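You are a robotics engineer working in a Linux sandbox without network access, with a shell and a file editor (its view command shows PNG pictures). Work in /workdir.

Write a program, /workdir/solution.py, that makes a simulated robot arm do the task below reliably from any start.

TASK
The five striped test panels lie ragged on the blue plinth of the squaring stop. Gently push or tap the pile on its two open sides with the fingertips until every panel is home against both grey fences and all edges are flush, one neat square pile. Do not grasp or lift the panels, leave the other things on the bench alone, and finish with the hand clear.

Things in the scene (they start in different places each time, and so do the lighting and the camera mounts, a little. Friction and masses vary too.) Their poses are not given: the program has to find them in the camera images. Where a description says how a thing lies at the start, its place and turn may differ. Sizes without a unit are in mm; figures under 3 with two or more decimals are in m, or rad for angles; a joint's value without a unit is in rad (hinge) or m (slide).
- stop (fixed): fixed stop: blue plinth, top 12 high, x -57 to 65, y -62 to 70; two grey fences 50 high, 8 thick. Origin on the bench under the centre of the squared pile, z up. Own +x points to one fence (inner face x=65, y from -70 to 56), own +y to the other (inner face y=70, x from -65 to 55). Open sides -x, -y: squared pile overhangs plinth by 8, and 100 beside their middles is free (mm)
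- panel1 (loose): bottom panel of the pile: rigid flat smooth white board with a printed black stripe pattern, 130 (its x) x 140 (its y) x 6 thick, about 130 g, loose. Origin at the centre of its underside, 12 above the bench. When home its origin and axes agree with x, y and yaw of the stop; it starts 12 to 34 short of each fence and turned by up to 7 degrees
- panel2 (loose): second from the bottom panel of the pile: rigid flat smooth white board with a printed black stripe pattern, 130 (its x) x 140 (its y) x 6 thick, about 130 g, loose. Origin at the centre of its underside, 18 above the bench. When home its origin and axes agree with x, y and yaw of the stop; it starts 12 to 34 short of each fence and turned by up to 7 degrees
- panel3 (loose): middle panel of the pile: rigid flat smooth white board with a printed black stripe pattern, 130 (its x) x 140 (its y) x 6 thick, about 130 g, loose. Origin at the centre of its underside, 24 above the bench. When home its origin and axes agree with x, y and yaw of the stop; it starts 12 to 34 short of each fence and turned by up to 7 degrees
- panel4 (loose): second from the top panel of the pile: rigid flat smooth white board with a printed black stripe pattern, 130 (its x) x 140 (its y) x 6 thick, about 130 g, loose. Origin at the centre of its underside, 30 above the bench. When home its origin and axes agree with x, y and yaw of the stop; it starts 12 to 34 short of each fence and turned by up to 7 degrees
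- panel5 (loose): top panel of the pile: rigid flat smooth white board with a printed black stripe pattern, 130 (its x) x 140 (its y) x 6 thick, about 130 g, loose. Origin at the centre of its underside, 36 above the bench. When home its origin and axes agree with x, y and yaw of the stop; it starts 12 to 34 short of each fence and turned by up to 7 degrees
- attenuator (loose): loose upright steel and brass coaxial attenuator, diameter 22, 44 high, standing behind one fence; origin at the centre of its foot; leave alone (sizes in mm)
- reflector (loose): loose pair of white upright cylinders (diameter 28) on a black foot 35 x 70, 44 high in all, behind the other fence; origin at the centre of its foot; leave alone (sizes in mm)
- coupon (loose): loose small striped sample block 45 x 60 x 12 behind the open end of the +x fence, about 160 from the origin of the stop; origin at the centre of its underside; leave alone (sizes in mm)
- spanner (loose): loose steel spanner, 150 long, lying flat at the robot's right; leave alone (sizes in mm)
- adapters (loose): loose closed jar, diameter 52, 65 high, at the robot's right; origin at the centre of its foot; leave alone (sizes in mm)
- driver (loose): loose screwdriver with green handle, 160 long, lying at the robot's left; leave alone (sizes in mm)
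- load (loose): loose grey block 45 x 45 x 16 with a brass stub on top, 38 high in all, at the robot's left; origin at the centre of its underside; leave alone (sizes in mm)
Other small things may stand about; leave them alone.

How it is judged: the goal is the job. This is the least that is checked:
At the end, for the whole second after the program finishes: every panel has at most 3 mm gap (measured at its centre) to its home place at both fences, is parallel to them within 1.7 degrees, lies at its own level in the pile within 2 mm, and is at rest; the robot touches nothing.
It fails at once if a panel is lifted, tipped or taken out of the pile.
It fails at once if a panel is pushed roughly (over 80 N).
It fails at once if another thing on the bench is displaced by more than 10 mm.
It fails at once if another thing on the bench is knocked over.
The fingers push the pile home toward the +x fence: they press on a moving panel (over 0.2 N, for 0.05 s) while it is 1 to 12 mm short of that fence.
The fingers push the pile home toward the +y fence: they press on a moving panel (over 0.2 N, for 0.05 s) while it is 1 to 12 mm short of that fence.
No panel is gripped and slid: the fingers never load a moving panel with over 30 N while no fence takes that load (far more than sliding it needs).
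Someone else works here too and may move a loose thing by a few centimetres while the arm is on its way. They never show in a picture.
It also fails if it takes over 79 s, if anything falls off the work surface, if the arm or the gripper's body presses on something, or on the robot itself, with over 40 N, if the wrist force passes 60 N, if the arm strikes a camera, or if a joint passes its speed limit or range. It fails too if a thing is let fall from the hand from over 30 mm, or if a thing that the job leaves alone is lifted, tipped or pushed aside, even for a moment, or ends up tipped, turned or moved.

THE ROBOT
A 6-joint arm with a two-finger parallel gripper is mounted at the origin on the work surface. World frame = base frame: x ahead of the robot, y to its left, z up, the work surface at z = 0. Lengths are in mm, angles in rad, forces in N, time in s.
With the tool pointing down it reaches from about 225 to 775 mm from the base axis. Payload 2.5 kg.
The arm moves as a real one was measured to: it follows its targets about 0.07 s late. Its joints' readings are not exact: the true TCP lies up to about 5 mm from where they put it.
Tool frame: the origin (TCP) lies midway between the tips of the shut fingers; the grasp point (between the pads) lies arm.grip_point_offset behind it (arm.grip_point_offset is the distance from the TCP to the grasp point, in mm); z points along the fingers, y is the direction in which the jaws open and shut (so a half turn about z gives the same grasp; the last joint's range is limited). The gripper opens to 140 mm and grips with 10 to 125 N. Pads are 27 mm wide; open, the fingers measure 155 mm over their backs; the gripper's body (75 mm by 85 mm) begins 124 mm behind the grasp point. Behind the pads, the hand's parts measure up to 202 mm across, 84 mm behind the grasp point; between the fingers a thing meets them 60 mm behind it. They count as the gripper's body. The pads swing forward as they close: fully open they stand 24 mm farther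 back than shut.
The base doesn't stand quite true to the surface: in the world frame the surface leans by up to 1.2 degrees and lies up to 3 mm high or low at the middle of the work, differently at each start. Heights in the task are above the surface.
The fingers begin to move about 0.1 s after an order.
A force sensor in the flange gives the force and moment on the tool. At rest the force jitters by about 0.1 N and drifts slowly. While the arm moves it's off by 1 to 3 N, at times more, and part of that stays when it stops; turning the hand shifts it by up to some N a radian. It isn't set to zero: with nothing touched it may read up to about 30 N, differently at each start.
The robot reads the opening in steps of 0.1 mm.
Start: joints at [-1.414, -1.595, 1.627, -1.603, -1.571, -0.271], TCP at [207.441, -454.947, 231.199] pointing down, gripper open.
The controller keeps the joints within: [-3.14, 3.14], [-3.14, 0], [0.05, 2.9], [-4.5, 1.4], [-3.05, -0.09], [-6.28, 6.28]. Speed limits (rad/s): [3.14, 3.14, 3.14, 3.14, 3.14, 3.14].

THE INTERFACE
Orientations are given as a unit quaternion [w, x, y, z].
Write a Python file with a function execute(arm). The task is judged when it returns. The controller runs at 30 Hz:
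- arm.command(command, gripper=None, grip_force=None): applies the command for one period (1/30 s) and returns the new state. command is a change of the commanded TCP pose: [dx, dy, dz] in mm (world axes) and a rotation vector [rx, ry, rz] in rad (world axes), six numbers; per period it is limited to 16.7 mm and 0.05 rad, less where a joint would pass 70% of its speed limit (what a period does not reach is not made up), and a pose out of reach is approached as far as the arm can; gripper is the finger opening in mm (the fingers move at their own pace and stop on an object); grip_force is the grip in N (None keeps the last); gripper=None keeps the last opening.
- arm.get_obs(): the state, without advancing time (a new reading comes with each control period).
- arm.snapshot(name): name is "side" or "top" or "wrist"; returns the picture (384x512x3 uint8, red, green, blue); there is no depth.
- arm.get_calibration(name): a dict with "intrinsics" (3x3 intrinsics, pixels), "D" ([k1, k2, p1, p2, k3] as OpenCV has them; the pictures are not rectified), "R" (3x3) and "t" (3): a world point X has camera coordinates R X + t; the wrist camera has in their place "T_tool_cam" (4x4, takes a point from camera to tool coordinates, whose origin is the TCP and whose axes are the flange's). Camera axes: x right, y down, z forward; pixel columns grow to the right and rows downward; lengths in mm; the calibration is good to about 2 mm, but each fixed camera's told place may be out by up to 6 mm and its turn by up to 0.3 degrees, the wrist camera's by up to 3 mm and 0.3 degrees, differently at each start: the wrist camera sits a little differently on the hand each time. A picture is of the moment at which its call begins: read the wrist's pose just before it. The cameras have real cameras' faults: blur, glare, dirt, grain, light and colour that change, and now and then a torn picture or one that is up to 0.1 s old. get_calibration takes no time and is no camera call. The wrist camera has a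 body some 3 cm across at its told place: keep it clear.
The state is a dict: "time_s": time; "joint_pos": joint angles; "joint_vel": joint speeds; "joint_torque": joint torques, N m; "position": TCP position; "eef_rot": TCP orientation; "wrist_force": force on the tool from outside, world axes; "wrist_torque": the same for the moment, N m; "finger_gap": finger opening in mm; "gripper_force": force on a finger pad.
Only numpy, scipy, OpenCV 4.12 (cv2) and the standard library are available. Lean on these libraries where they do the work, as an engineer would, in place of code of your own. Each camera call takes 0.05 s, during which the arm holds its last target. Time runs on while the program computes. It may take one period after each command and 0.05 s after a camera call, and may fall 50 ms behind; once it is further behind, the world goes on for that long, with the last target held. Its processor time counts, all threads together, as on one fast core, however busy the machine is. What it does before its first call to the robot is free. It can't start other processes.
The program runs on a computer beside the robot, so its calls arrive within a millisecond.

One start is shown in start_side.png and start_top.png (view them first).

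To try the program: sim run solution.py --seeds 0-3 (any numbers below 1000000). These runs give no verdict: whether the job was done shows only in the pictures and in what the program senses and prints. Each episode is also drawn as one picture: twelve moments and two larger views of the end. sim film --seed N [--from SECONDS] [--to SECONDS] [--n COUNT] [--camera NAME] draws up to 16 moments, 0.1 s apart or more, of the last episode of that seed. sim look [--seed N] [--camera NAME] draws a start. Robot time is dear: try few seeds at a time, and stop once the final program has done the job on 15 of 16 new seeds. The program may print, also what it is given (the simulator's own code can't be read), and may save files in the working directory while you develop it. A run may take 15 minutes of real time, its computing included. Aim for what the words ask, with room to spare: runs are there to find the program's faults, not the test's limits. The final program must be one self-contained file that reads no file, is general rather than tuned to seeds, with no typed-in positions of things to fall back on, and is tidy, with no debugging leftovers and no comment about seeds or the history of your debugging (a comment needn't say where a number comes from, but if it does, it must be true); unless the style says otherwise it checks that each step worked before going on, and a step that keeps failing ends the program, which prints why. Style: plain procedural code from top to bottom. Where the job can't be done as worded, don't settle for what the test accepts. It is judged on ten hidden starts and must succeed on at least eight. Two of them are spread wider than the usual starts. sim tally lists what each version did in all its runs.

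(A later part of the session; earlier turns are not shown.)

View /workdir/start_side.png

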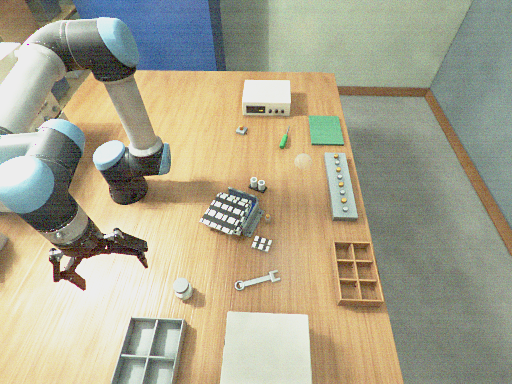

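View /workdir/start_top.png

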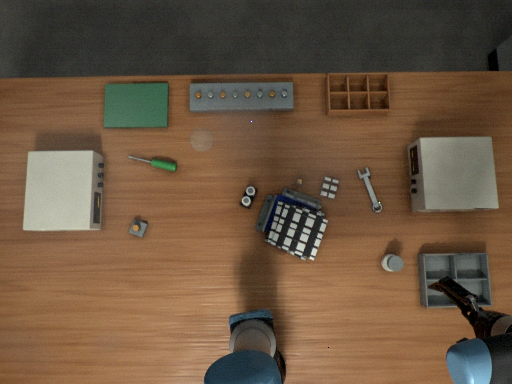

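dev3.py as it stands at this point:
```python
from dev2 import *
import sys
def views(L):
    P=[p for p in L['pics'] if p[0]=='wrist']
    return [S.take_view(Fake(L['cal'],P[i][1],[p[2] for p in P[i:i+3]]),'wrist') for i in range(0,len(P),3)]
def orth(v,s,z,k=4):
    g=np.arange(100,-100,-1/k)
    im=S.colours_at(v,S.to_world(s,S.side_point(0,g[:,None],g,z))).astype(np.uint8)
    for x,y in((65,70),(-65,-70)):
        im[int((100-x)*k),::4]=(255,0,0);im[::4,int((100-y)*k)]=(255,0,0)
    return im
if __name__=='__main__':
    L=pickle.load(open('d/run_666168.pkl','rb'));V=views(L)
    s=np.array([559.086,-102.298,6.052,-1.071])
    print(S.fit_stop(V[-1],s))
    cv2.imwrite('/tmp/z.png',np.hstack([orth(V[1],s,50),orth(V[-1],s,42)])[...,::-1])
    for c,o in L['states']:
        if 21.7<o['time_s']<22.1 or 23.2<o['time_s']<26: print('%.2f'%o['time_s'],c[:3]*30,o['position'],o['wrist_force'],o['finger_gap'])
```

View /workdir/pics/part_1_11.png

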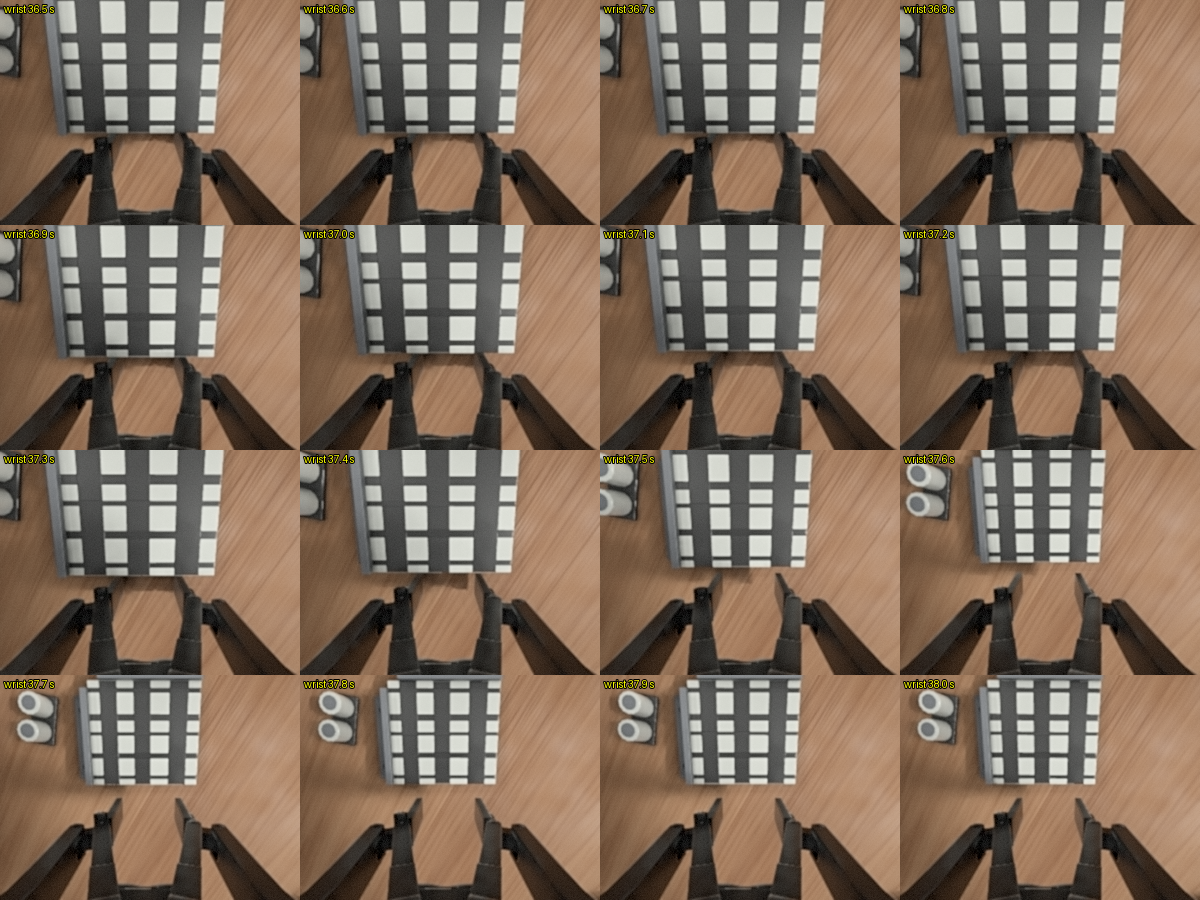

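```bash
cd /workdir; python3 - <<'E'
from dev3 import *
from scipy.spatial.transform import Rotation as R
rows=[]
for f in (133315,866957,666168):
    L=pickle.load(open(f'd/run_{f}.pkl','rb'));V=views(L)
    rows.append(np.hstack([cv2.resize(V[i]['image'][20:140,160:400].astype(np.uint8),None,fx=3.5,fy=3.5,interpolation=cv2.INTER_CUBIC) for i in (3,5)]))
cv2.imwrite('/tmp/z2.png',np.vstack(rows)[...,::-1])
L=pickle.load(open(f'd/run_133315.pkl','rb'))
s=np.array([471.3,-109.7,-.9,-1.054]);Q=R.from_euler('z',s[3]).inv()
for c,o in L['states']:
    if 35.5<o['time_s']<36.35 or 55.6<o['time_s']<56.9: print('%.2f'%o['time_s'],Q.apply(c[:3]*30),Q.apply(o['position']-s[:3]),Q.apply(o['wrist_force']),Q.apply(o['wrist_torque']),o['finger_gap'])
E
```

View /tmp/z2.png

```text
35.52 [8. 0. 0.] [-79.568  -4.965   1.451] [-10.826  -5.821  -8.429] [ 0.005  0.032 -0.013] 60.024
35.56 [ 8.     0.    -0.179] [-79.3    -4.969   1.447] [-11.575  -5.362  -8.122] [ 0.025  0.039 -0.014] 60.024
35.59 [ 8.     0.    -0.087] [-79.031  -4.965   1.448] [-11.757  -6.016  -8.291] [-0.001  0.036 -0.023] 60.024
35.62 [ 8.     0.    -0.137] [-78.771  -4.968   1.442] [-11.464  -5.735  -8.047] [ 0.005  0.05  -0.037] 60.024
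35.66 [ 8.     0.    -0.064] [-78.499  -4.968   1.438] [-11.188  -5.688  -8.253] [ 0.     0.038 -0.028] 60.024
35.69 [ 8.     0.    -0.126] [-78.233  -4.968   1.437] [-12.07   -5.643  -8.24 ] [-0.025  0.207 -0.053] 60.024
35.73 [ 8.     0.    -0.122] [-77.999  -4.975   1.421] [-12.125  -5.906  -7.597] [-0.006  0.223 -0.02 ] 60.024
35.76 [8. 0. 0.] [-77.738  -4.962   1.422] [-11.598  -5.966  -7.338] [ 0.002  0.173 -0.035] 60.024
35.79 [8. 0. 0.] [-77.496  -4.969   1.411] [-12.156  -5.976  -7.42 ] [-0.02   0.365 -0.044] 60.024
35.83 [8. 0. 0.] [-77.26   -4.963   1.407] [-12.119  -5.758  -7.451] [-0.014  0.358 -0.024] 60.024
35.86 [8. 0. 0.] [-76.994  -4.959   1.41 ] [-12.062  -5.841  -6.801] [-0.017  0.352 -0.029] 60.024
35.89 [8. 0. 0.] [-76.729  -4.948   1.414] [-12.431  -5.682  -6.989] [-0.002  0.339 -0.026] 60.024
35.92 [8. 0. 0.] [-76.463  -4.948   1.413] [-12.273  -5.834  -7.052] [ 0.013  0.375 -0.042] 60.024
35.96 [8. 0. 0.] [-76.213  -4.951   1.412] [-12.101  -6.158  -6.836] [-0.016  0.439 -0.026] 60.024
35.99 [8. 0. 0.] [-75.957  -4.947   1.409] [-11.937  -5.744  -6.595] [-0.019  0.479 -0.028] 60.024
36.02 [8. 0. 0.] [-75.692  -4.949   1.412] [-12.244  -6.018  -6.675] [-0.023  0.485 -0.02 ] 60.024
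36.06 [8. 0. 0.] [-75.448  -4.95    1.405] [-12.434  -5.921  -6.695] [-0.041  0.522 -0.043] 60.024
36.09 [8. 0. 0.] [-75.217  -4.94    1.398] [-14.315  -6.081  -5.445] [-0.025  1.101 -0.067] 60.024
36.12 [8.    0.    0.266] [-75.143  -4.917   1.372] [-17.154  -6.478  -2.076] [-0.222  2.031 -0.114] 60.024
36.16 [7.827 0.    1.277] [-75.088  -4.895   1.358] [-19.798  -6.693  -0.093] [-0.397  2.823 -0.19 ] 60.024
36.19 [6.065 0.    1.872] [-75.041  -4.883   1.363] [-22.321  -7.252   2.161] [-0.532  3.507 -0.226] 60.024
36.23 [4.383 0.    2.548] [-75.009  -4.878   1.379] [-24.033  -7.128   2.413] [-0.573  3.957 -0.238] 60.024
36.26 [3.242 0.    2.624] [-74.999  -4.886   1.399] [-24.41   -7.165   1.416] [-0.478  4.126 -0.248] 60.024
36.29 [2.99  0.    2.325] [-74.987  -4.89    1.422] [-24.68   -6.699   0.128] [-0.323  4.16  -0.263] 60.024
36.33 [2.81  0.    1.938] [-74.987  -4.893   1.441] [-24.371  -6.175  -1.214] [-0.195  4.205 -0.267] 60.024
55.61 [8. 0. 0.] [-76.253  -4.947   1.476] [-12.865  -5.875  -5.953] [-0.056  0.571 -0.035] 60.024
55.64 [8.   0.   0.15] [-75.991  -4.951   1.478] [-12.608  -5.957  -6.202] [-0.067  0.569 -0.04 ] 60.024
55.67 [8.    0.    0.075] [-75.726  -4.957   1.475] [-12.63   -5.99   -6.256] [-0.081  0.571 -0.035] 60.024
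55.71 [8.    0.    0.058] [-75.46   -4.952   1.482] [-12.738  -5.922  -6.168] [-0.071  0.576 -0.051] 60.024
55.74 [8.    0.    0.085] [-75.215  -4.948   1.481] [-14.586  -5.29   -5.01 ] [-0.034  1.085 -0.091] 60.024
55.77 [8.    0.    0.432] [-75.142  -4.921   1.453] [-17.871  -6.398  -2.223] [-0.233  2.022 -0.15 ] 60.024
55.81 [7.608 0.    1.268] [-75.085  -4.903   1.443] [-20.434  -6.695   0.168] [-0.415  2.834 -0.199] 60.024
55.84 [5.9   0.    1.986] [-75.043  -4.894   1.447] [-22.824  -7.063   2.196] [-0.565  3.499 -0.23 ] 60.024
55.88 [4.306 0.    2.594] [-75.015  -4.893   1.464] [-23.736  -7.061   2.252] [-0.59   3.907 -0.256] 60.024
55.91 [3.698 0.    2.611] [-75.006  -4.896   1.48 ] [-24.353  -6.784   1.189] [-0.462  4.074 -0.257] 60.024
55.94 [3.287 0.    2.292] [-74.985  -4.899   1.508] [-24.592  -6.346  -0.224] [-0.329  4.146 -0.263] 60.024
55.98 [3.128 0.    1.868] [-74.983  -4.902   1.525] [-24.901  -6.116  -1.032] [-0.211  4.229 -0.283] 60.024
56.01 [2.922 0.    1.626] [-74.975  -4.906   1.537] [-25.338  -6.061  -1.868] [-0.128  4.361 -0.266] 60.024
56.04 [2.63  0.    1.375] [-74.959  -4.904   1.553] [-25.232  -6.074  -1.768] [-0.072  4.46  -0.289] 60.024
56.08 [2.701 0.    1.405] [-74.95   -4.911   1.561] [-25.889  -5.414  -2.127] [-0.034  4.611 -0.285] 60.024
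56.11 [2.263 0.    1.297] [-74.945  -4.91    1.57 ] [-26.454  -5.37   -2.526] [ 0.002  4.734 -0.294] 60.024
56.14 [2.    0.    1.178] [-74.932  -4.913   1.581] [-26.522  -5.756  -2.594] [ 0.042  4.853 -0.295] 60.024
56.17 [2.    0.    1.157] [-74.924  -4.914   1.589] [-27.047  -5.753  -2.913] [ 0.092  4.916 -0.309] 60.024
56.21 [2.    0.    1.061] [-74.922  -4.919   1.594] [-27.462  -5.195  -3.518] [ 0.133  5.007 -0.306] 60.024
56.24 [2.   0.   0.88] [-74.912  -4.922   1.604] [-27.614  -5.548  -3.959] [ 0.17   5.112 -0.292] 60.024
56.27 [2.    0.    0.748] [-74.904  -4.923   1.607] [-27.556  -5.315  -3.718] [ 0.18   5.224 -0.302] 60.024
56.31 [2.   0.   0.82] [-74.892  -4.925   1.613] [-28.315  -5.202  -3.924] [ 0.182  5.357 -0.305] 60.024
56.34 [2.    0.    0.758] [-74.889  -4.929   1.616] [-28.982  -5.202  -3.929] [ 0.19   5.495 -0.321] 60.024
56.38 [2.    0.    0.756] [-74.873  -4.923   1.625] [-29.663  -5.399  -3.568] [ 0.2    5.619 -0.325] 60.024
56.41 [-8.4 -0.   0. ] [-74.885  -4.924   1.629] [-29.75   -4.89   -3.503] [ 0.214  5.629 -0.322] 60.024
56.44 [-22.8  -0.    0. ] [-74.994  -4.889   1.643] [-26.43   -4.347  -6.771] [ 0.47   4.774 -0.287] 60.024
56.48 [-33.6  -0.    0. ] [-75.135  -4.906   1.682] [-20.813  -3.73   -9.966] [ 0.701  2.94  -0.184] 60.024
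56.51 [-40.8  -0.    0. ] [-75.328  -4.929   1.84 ] [-14.334  -4.841  -9.053] [ 0.294  1.039 -0.094] 60.024
56.54 [-44.4  -0.    0. ] [-75.663  -4.973   2.101] [-10.293  -6.167  -7.816] [-0.004 -0.063 -0.024] 60.024
56.58 [-44.4  -0.    0. ] [-76.593  -4.965   2.268] [-10.328  -6.09   -7.449] [ 0.007 -0.005 -0.014] 60.024
56.61 [-40.8  -0.    0. ] [-77.951  -4.992   2.294] [-10.786  -6.083  -7.435] [ 0.013  0.045 -0.023] 60.024
56.64 [-33.6  -0.    0. ] [-79.327  -4.989   2.321] [-11.309  -5.768  -7.721] [ 0.022  0.071 -0.035] 60.024
56.67 [-22.8  -0.    0. ] [-80.501  -4.933   2.4  ] [-11.556  -5.972  -7.425] [ 0.006  0.092 -0.014] 60.024
56.71 [-8.4 -0.   0. ] [-81.528  -4.953   2.382] [-11.2    -5.797  -7.984] [ 0.006  0.113 -0.029] 60.024
56.74 [0. 0. 0.] [-82.172  -4.963   2.376] [-11.334  -5.817  -7.239] [ 0.015  0.115 -0.016] 60.024
56.77 [0. 0. 0.] [-82.442  -4.958   2.385] [-11.266  -5.584  -7.561] [ 0.014  0.077 -0.029] 60.024
56.81 [0. 0. 0.] [-82.516  -4.958   2.387] [-10.64   -5.821  -7.317] [ 0.015  0.06  -0.019] 60.024
56.84 [0. 0. 0.] [-82.512  -4.953   2.398] [-10.866  -5.363  -7.699] [-0.005  0.037 -0.026] 60.024
56.88 [0. 0. 0.] [-82.51   -4.958   2.388] [-10.951  -5.889  -7.546] [ 0.005  0.044 -0.029] 60.024
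```

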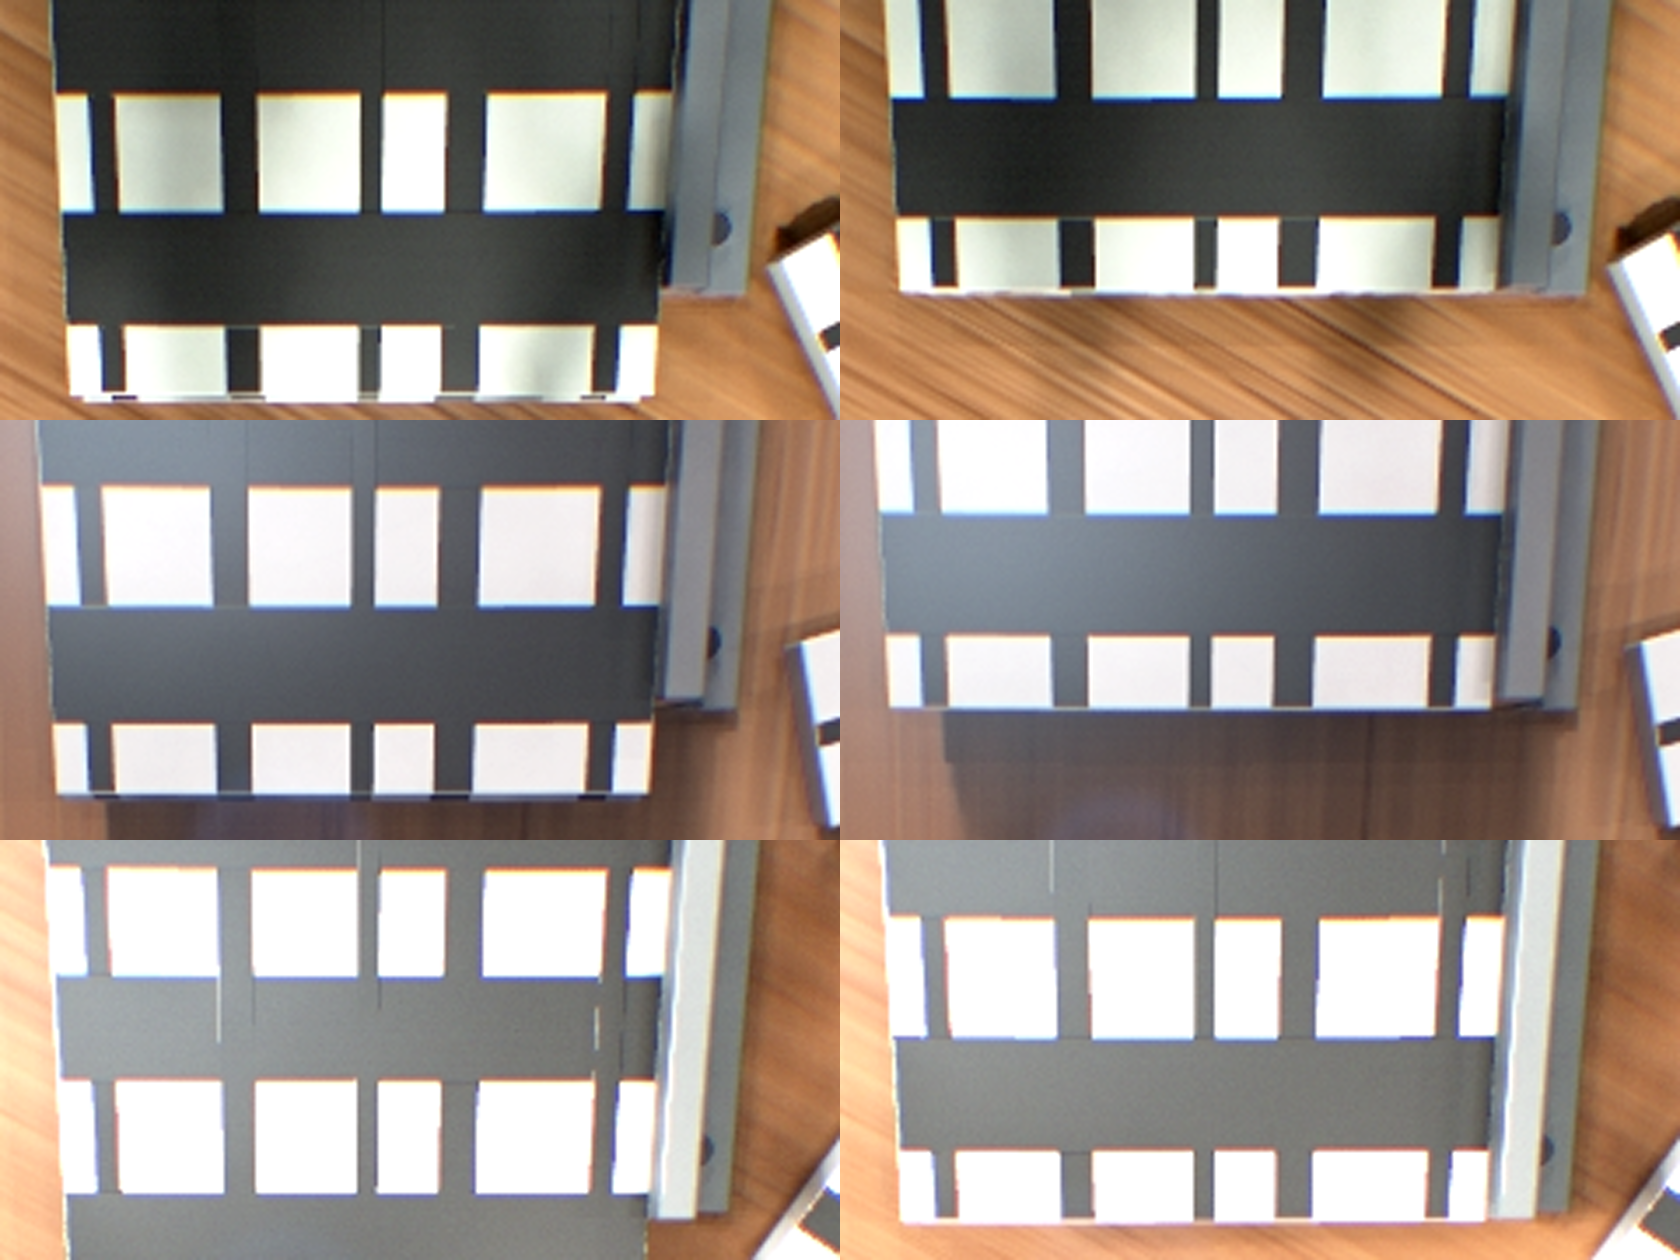

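```bash
cd /workdir; cat solution.py > dev.py; cat >> dev.py <<'E'

def execute(arm):
    np.set_printoptions(precision=2, suppress=True)
    stop = locate_stop(arm)
    def watch(tag, n):
        move_to(arm, to_world(stop, side_point(0, -100, -5, 90)), stop[3], FINGER_GAP)
        for k in range(n):
            v = take_view(arm, "wrist")
            print(tag, "%.1f" % arm.get_obs()["time_s"], overhang(v, stop, 0, [-50, -25, 0, 25, 50, 84]))
            hold(arm, 22)
    bz = [None, None]
    watch("start", 2)
    for side in (0, 1, 0, 1):
        ru, bz[side] = land_beside(arm, stop, side, bz[side])
        push_home(arm, stop, side, ru)
        watch("xy"[side], 4)
E
cat wrap.py >> dev.py; sim run dev.py --seeds 11 | grep -v clear
```

```text
seed 11: ran (69.66 s, 0.38 s of it while the program computed)
  peaks (forces smoothed over 0.04 s; joint_speed as a share of its limit): {'wrist_N': 18.43, 'joint_speed': 0.53}
  printed:
    [1.97 0.44 0.37]
    [ 470.5  -116.      0.     -1.05] 0.8791772127151489 [ 469.6  -112.88   -1.54   -1.05] 1.0 [ 473.2  -106.51   -0.94   -1.05] 0.9791666666666666
    start 6.9 [31.75 29.25 27.25 24.75 22.75  4.25]
    start 7.9 [31.75 29.25 27.25 24.75 22.75  4.25]
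    land 0 33.25 True -3.8816823055838907
    x 20.4 [3.75 3.75 3.75 3.75 3.25 4.25]
    x 21.4 [3.75 3.75 3.75 2.25 3.25 4.25]
    x 22.4 [3.75 3.75 3.75 2.25 3.25 4.25]
    x 23.4 [3.75 3.75 4.25 3.75 3.25 4.25]
    land 1 28.25 True -2.897027276258688
    y 38.4 [4.75 5.25 4.75 5.25 4.75 4.25]
    y 39.3 [5.25 5.75 5.25 5.75 5.25 4.25]
    y 40.3 [5.25 6.25 5.75 6.25 5.75 4.25]
    y 41.3 [5.75 6.75 6.25 6.75 6.25 4.25]
    land 0 5.25 False
    x 50.2 [3.25 4.25 3.75 4.25 3.75 4.25]
    x 51.2 [3.25 4.75 4.25 4.75 4.25 4.25]
    x 52.2 [4.75 5.25 4.75 5.25 4.75 4.25]
    x 53.2 [4.25 5.25 4.75 5.25 4.75 4.25]
    land 1 4.25 False
    y 64.6 [9.25 9.75 9.75 9.75 9.75 4.25]
    y 65.6 [ 9.75 10.25  9.75 10.25 10.25  4.25]
    y 66.6 [10.25 10.75 10.25 10.75 10.25  4.25]
    y 67.6 [10.75 11.25 10.75 11.25 10.75  4.25]
    log 133315
seed 11 drawn, picture: /workdir/pics/film_8_11.png
1 run
```

```bash
cd /workdir; cat > watch.py <<'E'

def make_watch(arm, stop):
    g = np.arange(-40, 40, 0.5)
    pts = to_world(stop, side_point(0, g[:, None], g, 42.0))
    def watch(tag, n, dt=1.0):
        move_to(arm, to_world(stop, [-100, -100, 110]), stop[3] + np.pi / 4, FINGER_GAP)
        ref = None; out = []
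        for k in range(n):
            v = take_view(arm, "wrist")
            a = colours_at(v, pts)[..., 1].copy()
            if ref is None: ref = a; t0 = arm.get_obs()["time_s"]
            else:
                W = cv2.findTransformECC(ref, a, np.eye(2, 3, dtype=np.float32), cv2.MOTION_EUCLIDEAN)[1]
                d = (W @ [80, 80, 1] - 80) / 2
                out.append("%.1fs(%.2f,%.2f,%.2fdeg)" % (arm.get_obs()["time_s"] - t0, d[1], d[0], np.degrees(W[1, 0])))
            if k < n - 1: hold(arm, int(dt * 30) - 8)
        print("WATCH", tag, "%.1f" % t0, *out)
    return watch
E
cat solution.py watch.py > dev.py; cat >> dev.py <<'E'

def execute(arm):
    np.set_printoptions(precision=2, suppress=True)
    stop = locate_stop(arm)
    watch = make_watch(arm, stop)
    bz = [None, None]
    for side, n in ((1, 3), (0, 7), (1, 4)):
        ru, bz[side] = land_beside(arm, stop, side, bz[side])
        print(push_home(arm, stop, side, ru))
        watch("xy"[side], n, 2.0)
E
cat wrap.py >> dev.py; sim run dev.py --seeds 11 | grep -v clear
```

```text
seed 11: ran (65.52 s, 0.48 s of it while the program computed)
  peaks (forces smoothed over 0.04 s; joint_speed as a share of its limit): {'wrist_N': 18.41, 'joint_speed': 0.54}
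  printed:
    [1.97 0.44 0.37]
    [ 470.5  -116.      0.     -1.05] 0.8791772127151489 [ 469.6  -112.88   -1.54   -1.05] 1.0 [ 473.13 -106.5    -0.72   -1.05] 1.0
    land 1 34.75 True -3.0351475481175547
    1.7843744858504351
    WATCH y 20.1 2.0s(0.09,-0.35,-0.07deg) 4.0s(0.26,-0.59,-0.11deg)
    land 0 36.25 True -4.026018087638297
    3.5658414874593376
    WATCH x 37.0 2.0s(-0.12,-0.68,0.02deg) 4.0s(-0.23,-1.37,-0.01deg) 6.0s(-0.37,-2.08,-0.07deg) 7.9s(-0.51,-2.80,-0.11deg) 9.9s(-0.67,-3.55,-0.15deg) 11.9s(-0.80,-4.34,-0.14deg)
    land 1 10.75 False
    1.8257504041010293
    WATCH y 58.2 2.0s(-0.73,-0.06,0.02deg) 4.0s(-1.50,-0.14,0.04deg) 6.0s(-2.28,-0.24,0.14deg)
    log 133315
seed 11 drawn, picture: /workdir/pics/film_9_11.png
1 run
```

```bash
cd /workdir; cat solution.py watch.py > dev.py; cat >> dev.py <<'E'

TILT = 0.0
def pointing_down(yaw):
    return Rotation.from_euler("xyz", [np.pi, TILT, yaw])
def execute(arm):
    global TILT, HOME_FORCE
    np.set_printoptions(precision=2, suppress=True)
    stop = locate_stop(arm)
    watch = make_watch(arm, stop)
    bz = [None, None]
    for side, n, tilt, f in ((0, 3, 2.5, 14), (1, 4, 2.5, 14), (0, 3, 2.5, 7), (1, 3, 2.5, 7)):
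        TILT = np.radians(tilt); HOME_FORCE = f
        ru, bz[side] = land_beside(arm, stop, side, bz[side])
        print(push_home(arm, stop, side, ru))
        watch("xy"[side], n, 1.5)
    TILT = 0
    v = view_from_open_corner(arm, stop)
    print([flushness(v, stop, k) for k in (0, 1)])
E
cat wrap.py >> dev.py; sim run dev.py --seeds 11 | grep -v clear
```

```text
seed 11: ran (64.32 s, 0.6 s of it while the program computed)
  peaks (forces smoothed over 0.04 s; joint_speed as a share of its limit): {'wrist_N': 14.61, 'joint_speed': 0.53}
  printed:
    [1.97 0.44 0.37]
    [ 470.5  -116.      0.     -1.05] 0.8791772127151489 [ 469.6  -112.88   -1.54   -1.05] 1.0 [ 473.21 -106.54   -0.85   -1.05] 1.0
    land 0 32.75 True -3.447629905515434
    1.7911480726030362
    WATCH x 18.4 1.5s(-0.01,0.04,0.00deg) 3.0s(-0.02,0.08,-0.02deg)
    land 1 27.75 True -2.4779256015714406
    0.1673683918421034
    WATCH y 33.5 1.5s(-0.51,-0.02,-0.10deg) 3.0s(-1.01,-0.04,-0.10deg) 4.4s(-1.54,-0.05,-0.08deg)
    land 0 5.25 False
    1.645674684059557
    WATCH x 46.5 1.5s(-0.01,-0.00,-0.00deg) 3.0s(-0.01,0.00,0.00deg)
    land 1 4.75 False
    0.01543189631233588
    WATCH y 57.7 1.5s(-0.23,-0.01,-0.13deg) 3.0s(-0.71,0.03,-0.23deg)
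    flush 1.75 [4.25 3.75 3.25 4.75 4.25 3.25 3.75 4.25 4.25 3.75]
    flush -3.25 [-2.25 -2.25 -2.25 -2.25 -2.25 -2.25 -1.75 -2.75 -2.25 -2.25]
    [np.float64(2.5), np.float64(1.0)]
    log 133315
seed 11 drawn, picture: /workdir/pics/film_10_11.png
1 run
```

```bash
cd /workdir; cat > exp.py <<'E'

def execute(arm):
    np.set_printoptions(precision=2, suppress=True)
    stop = locate_stop(arm)
    g = np.arange(-40, 25, 0.5)
    pts = to_world(stop, side_point(0, g[:, None], g, 42.0))
    def pic(): 
        v = take_view(arm, "wrist"); return colours_at(v, pts)[..., 1].copy(), arm.get_obs()["time_s"]
    bz = [None, None]
    for side, fs in PLAN:
        if arm.get_obs()["time_s"] > 68: break
        ru, bz[side] = land_beside(arm, stop, side, bz[side])
        yaw = stop[3] + side * np.pi / 2
        fw = np.array([np.cos(yaw), np.sin(yaw), 0.0])
        legs = ((ru - 6.0, 20.0), (18.0, 8.0))
        for f in fs:
            z0 = arm.get_obs()["position"][2]
            ok, tip = feel_along(arm, fw, legs, f, give=2.5)
            move_by(arm, -5.0 * fw, speed=50.0)
            legs = ((10.0, 8.0),)
            a, t0 = pic(); hold(arm, 24); b, t1 = pic()
            W = cv2.findTransformECC(a, b, np.eye(2, 3, dtype=np.float32), cv2.MOTION_EUCLIDEAN)[1]
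            d = (W @ [65, 65, 1] - 65) / 2 / (t1 - t0)
            print("TAP", "xy"[side], f, "t %.1f end %.2f v (%.2f, %.2f)" % (t1, (tip - stop[:3]) @ fw + HALF_PANEL[side] + HALF_PAD, d[1], d[0]))
            move_by(arm, UP * (z0 - arm.get_obs()["position"][2]))
        move_by(arm, -4 * fw + UP * 80)
PLAN = ((0, (14,)), (1, (14,)), (0, (7, 7, 14, 5)), (1, (5, 7, 14)), (0, (7, 7)))
E
cat solution.py exp.py wrap.py > dev.py; sim run dev.py --seeds 9,3 | grep -v -e clear -e land
```

```text
seed 9: ran (70.84 s, 0.36 s of it while the program computed)
  peaks (forces smoothed over 0.04 s; joint_speed as a share of its limit): {'wrist_N': 15.39, 'joint_speed': 0.44}
  printed:
    [2.   0.83 0.6 ]
    [ 485.5 -122.5    0.     0. ] 0.8333188891410828 [ 486.08 -122.28    2.26    0.03] 1.0 [ 485.65 -121.88    3.24    0.03] 1.0
    TAP x 14 t 16.3 end -2.95 v (-0.00, -0.00)
    TAP y 14 t 30.6 end -0.54 v (-0.18, -0.16)
    TAP x 7 t 40.2 end 0.02 v (-0.10, -0.19)
    TAP x 7 t 43.4 end 0.15 v (-0.03, -0.01)
    TAP x 14 t 47.2 end 1.18 v (-0.08, -0.27)
    TAP x 5 t 50.2 end 0.98 v (-0.05, -0.11)
    TAP y 5 t 61.4 end -0.03 v (-0.20, -0.21)
    TAP y 7 t 64.7 end 0.12 v (-0.24, -0.10)
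    TAP y 14 t 68.3 end 0.63 v (-0.29, -0.12)
    log 866957
seed 3: ran (70.07 s, 0.52 s of it while the program computed)
  peaks (forces smoothed over 0.04 s; joint_speed as a share of its limit): {'wrist_N': 15.27, 'joint_speed': 0.46}
  printed:
    [2.   0.52 0.42]
    [ 476.   -112.5     0.     -0.26] 0.8252367973327637 [ 475.57 -115.75    0.28   -0.25] 1.0 [ 476.51 -114.96    1.59   -0.25] 1.0
    TAP x 14 t 17.4 end 1.45 v (-0.12, 0.13)
    TAP y 14 t 31.3 end -0.90 v (-0.33, -0.06)
    TAP x 7 t 41.2 end 1.42 v (-0.07, -0.26)
    TAP x 7 t 44.4 end 1.44 v (-0.06, -0.28)
    TAP x 14 t 48.0 end 1.67 v (-0.05, -0.30)
    TAP x 5 t 51.0 end 1.47 v (-0.04, -0.31)
    TAP y 5 t 60.7 end -1.24 v (-0.29, -0.10)
    TAP y 7 t 64.0 end -1.15 v (-0.34, -0.05)
    TAP y 14 t 67.5 end -0.94 v (-0.36, -0.06)
    log 820616
seed 3 drawn, picture: /workdir/pics/film_12_3.png
seed 9 drawn, picture: /workdir/pics/film_12_9.png
2 run
```

```bash
cd /workdir; cat > exp.py <<'E'

TILT = 0.0
FINGER_GAP = 70.0
HOME_FORCE = 22.0
def pointing_down(yaw):
    return Rotation.from_euler("xyz", [np.pi, TILT, yaw])
def ease(arm, d, zero):
    for _ in range(40):
        f = (zero - arm.command(np.r_[-d * 4.0 / RATE, 0, 0, 0])["wrist_force"]) @ d
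        if f < 7: break
def feel(arm, direction, zero, length, leg_speed, force_limit, give=2.5):
    force, speed, risen = np.zeros(3), 0.0, 0.0
    while length > 0:
        wanted = leg_speed * min(1.0, 1.5 * (1.0 + force @ direction / force_limit))
        speed = min(max(wanted, 3.0), speed + 5.0)
        drag = force[2] - np.clip(force[2], -0.5, 1.0)
        rise = np.clip(risen + 0.3 * drag / RATE, -give, give) - risen
        state = arm.command(np.r_[direction * speed / RATE + UP * rise, 0, 0, 0])
        length -= speed / RATE; risen += rise
        force = state["wrist_force"] - zero
        if -force @ direction > force_limit: break
    return force, state
def execute(arm):
    global TILT
    np.set_printoptions(precision=2, suppress=True)
    stop = locate_stop(arm)
    Q = Rotation.from_euler("z", stop[3]); X, Y = Q.apply([1, 0, 0]), Q.apply([0, 1, 0]); D = (X + Y) / 2 ** .5
    g = np.arange(-30, 35, 0.5)
    pts = to_world(stop, side_point(0, g[:, None], g, 42.0))
    def pic(): 
        v = take_view(arm, "wrist"); return colours_at(v, pts)[..., 1].copy(), arm.get_obs()["time_s"]
    def vel():
        a, t0 = pic(); hold(arm, 24); b, t1 = pic()
        W = cv2.findTransformECC(a, b, np.eye(2, 3, dtype=np.float32), cv2.MOTION_EUCLIDEAN)[1]
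        d = (W @ [65, 65, 1] - 65) / 2 / (t1 - t0)
        print("VEL t %.1f (%.2f, %.2f)" % (t1, d[1], d[0]))
    bz = [None, None]
    TILT = np.radians(T)
    for side in (0, 1):
        ru, bz[side] = land_beside(arm, stop, side, bz[side])
        print("end", push_home(arm, stop, side, ru))
    TILT = np.radians(T * 1.41)
    home = to_world(stop, [-65, -70, 0]) + D * (FINGER_GAP / 2 - HALF_PAD)
    p = home - 16 * (X + Y); p[2] = 80
    move_to(arm, p, stop[3] + np.pi / 4)
    move_by(arm, UP * (np.mean(bz) + 6 - 80), speed=80)
    for k in range(3):
        z0 = arm.get_obs()["position"][2]
        zero = hold(arm, 4)
        def log(tag, r): print(tag, "%.1f" % r[1]["time_s"], Q.inv().apply(r[0]), Q.inv().apply(r[1]["position"] - home), r[1]["finger_gap"])
        log("d", feel(arm, D, zero, 40, 10, 8)); ease(arm, D, zero)
        for d in (X, Y):
            log("s", feel(arm, d, zero, 15, 8, 18)); ease(arm, d, zero)
        log("d", feel(arm, D, zero, 10, 8, 24))
        move_by(arm, -7 * D, speed=50)
        vel()
        if k == 2: vel(); vel()
        move_by(arm, UP * (z0 - arm.get_obs()["position"][2]))
    move_by(arm, UP * 80)
    TILT = 0
    v = view_from_open_corner(arm, stop)
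    print([flushness(v, stop, k) for k in (0, 1)])
E
for T in 0.0 2.0; do (cat solution.py exp.py; echo "T=$T"; cat wrap.py) > dev.py; sim run dev.py --seeds 3 | grep -v -e clear -e land; done
```

```text
seed 3: ran (59.28 s, 0.28 s of it while the program computed)
  peaks (forces smoothed over 0.04 s; joint_speed as a share of its limit): {'wrist_N': 24.91, 'joint_speed': 0.46}
  printed:
    [2.   0.52 0.42]
    [ 476.   -112.5     0.     -0.26] 0.8252367973327637 [ 475.57 -115.75    0.28   -0.25] 1.0 [ 476.57 -114.93    1.39   -0.25] 1.0
    end 1.725912535314393
    end -0.7231517127796394
    d 35.3 [-4.52 -7.08  0.67] [-0.42 -0.71 -3.18] 70.02799999999999
    s 36.3 [-18.5   -6.54   5.4 ] [ 2.49 -0.81 -3.2 ] 70.02799999999999
    s 37.2 [ -7.72 -18.31  -1.86] [ 2.15 -0.16 -3.06] 70.02799999999999
    d 38.2 [-18.84 -15.29   3.93] [ 2.47 -0.33 -3.14] 70.02799999999999
    VEL t 40.1 (-0.28, -0.11)
    d 41.2 [-6.3  -5.84  2.63] [ 1.98 -1.29 -3.25] 70.02799999999999
    s 42.0 [-19.06  -5.53   5.51] [ 2.57 -1.42 -3.24] 70.02799999999999
    s 43.0 [ -7.5  -18.35  -1.64] [ 2.07 -0.17 -2.86] 70.02799999999999
    d 44.1 [-19.03 -15.47   3.67] [ 2.43 -0.32 -2.86] 70.02799999999999
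    VEL t 46.0 (-0.28, -0.10)
    d 47.1 [-6.   -6.03  2.06] [ 1.98 -1.01 -3.24] 70.02799999999999
    s 47.9 [-18.35  -5.17   4.75] [ 2.58 -1.16 -3.24] 70.02799999999999
    s 49.0 [ -7.81 -18.84  -2.35] [ 2.12 -0.18 -2.94] 70.02799999999999
    d 50.0 [-18.77 -16.27   3.4 ] [ 2.46 -0.33 -2.95] 70.02799999999999
    VEL t 51.9 (-0.17, -0.20)
    VEL t 53.2 (-0.19, -0.22)
    VEL t 54.5 (-0.20, -0.20)
    flush -0.25 [2.75 2.75 3.25 3.25 3.25 2.75 3.25 3.25 2.25 2.25]
    flush -0.75 [0.75 0.75 1.25 0.75 0.75 1.25 1.25 1.25 1.25 1.25]
    [np.float64(3.5), np.float64(2.0)]
    log 820616
seed 3 drawn, picture: /workdir/pics/film_13_3.png
1 run
seed 3: ran (58.55 s, 0.35 s of it while the program computed)
  peaks (forces smoothed over 0.04 s; joint_speed as a share of its limit): {'wrist_N': 24.93, 'joint_speed': 0.46}
  printed:
    [2.   0.52 0.42]
    [ 476.   -112.5     0.     -0.26] 0.8252367973327637 [ 475.57 -115.75    0.28   -0.25] 1.0 [ 476.54 -114.95    1.46   -0.25] 1.0
    end 0.4287986683531244
    end -1.9909614940571458
    d 34.9 [-4.16 -7.78  0.54] [-1.47 -1.83 -2.88] 70.02799999999999
    s 35.8 [-18.07  -7.88   4.94] [ 1.2  -1.93 -2.88] 70.02799999999999
    s 36.7 [ -6.94 -18.14  -2.39] [ 0.84 -1.34 -2.68] 70.02799999999999
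    d 37.8 [-18.24 -15.8    3.38] [ 1.21 -1.48 -2.8 ] 70.02799999999999
    VEL t 39.6 (-0.03, -0.23)
    d 40.8 [-7.37 -4.68  2.91] [ 0.77 -2.1  -3.  ] 70.02799999999999
    s 41.5 [-18.37  -4.55   4.93] [ 1.35 -2.2  -2.99] 70.02799999999999
    s 42.5 [ -7.22 -18.01  -1.9 ] [ 0.94 -1.41 -2.68] 70.02799999999999
    d 43.6 [-18.66 -15.69   3.65] [ 1.29 -1.55 -2.85] 70.02799999999999
    VEL t 45.4 (-0.03, -0.24)
    d 46.6 [-7.14 -5.17  3.4 ] [ 0.83 -2.15 -3.02] 70.02799999999999
    s 47.2 [-18.17  -4.31   5.12] [ 1.37 -2.26 -2.99] 70.02799999999999
    s 48.2 [ -7.51 -18.16  -1.88] [ 0.95 -1.44 -2.66] 70.02799999999999
    d 49.3 [-18.92 -16.58   3.5 ] [ 1.3  -1.55 -2.81] 70.02799999999999
    VEL t 51.1 (-0.03, -0.24)
    VEL t 52.5 (-0.04, -0.25)
    VEL t 53.8 (-0.06, -0.26)
    flush -0.25 [1.75 1.25 1.75 2.25 1.75 1.25 2.25 2.25 1.75 1.25]
    flush -0.75 [1.75 1.25 1.25 1.25 1.25 1.75 1.75 1.75 1.25 1.75]
    [np.float64(2.0), np.float64(2.5)]
    log 820616
seed 3 drawn, picture: /workdir/pics/film_14_3.png
1 run
```

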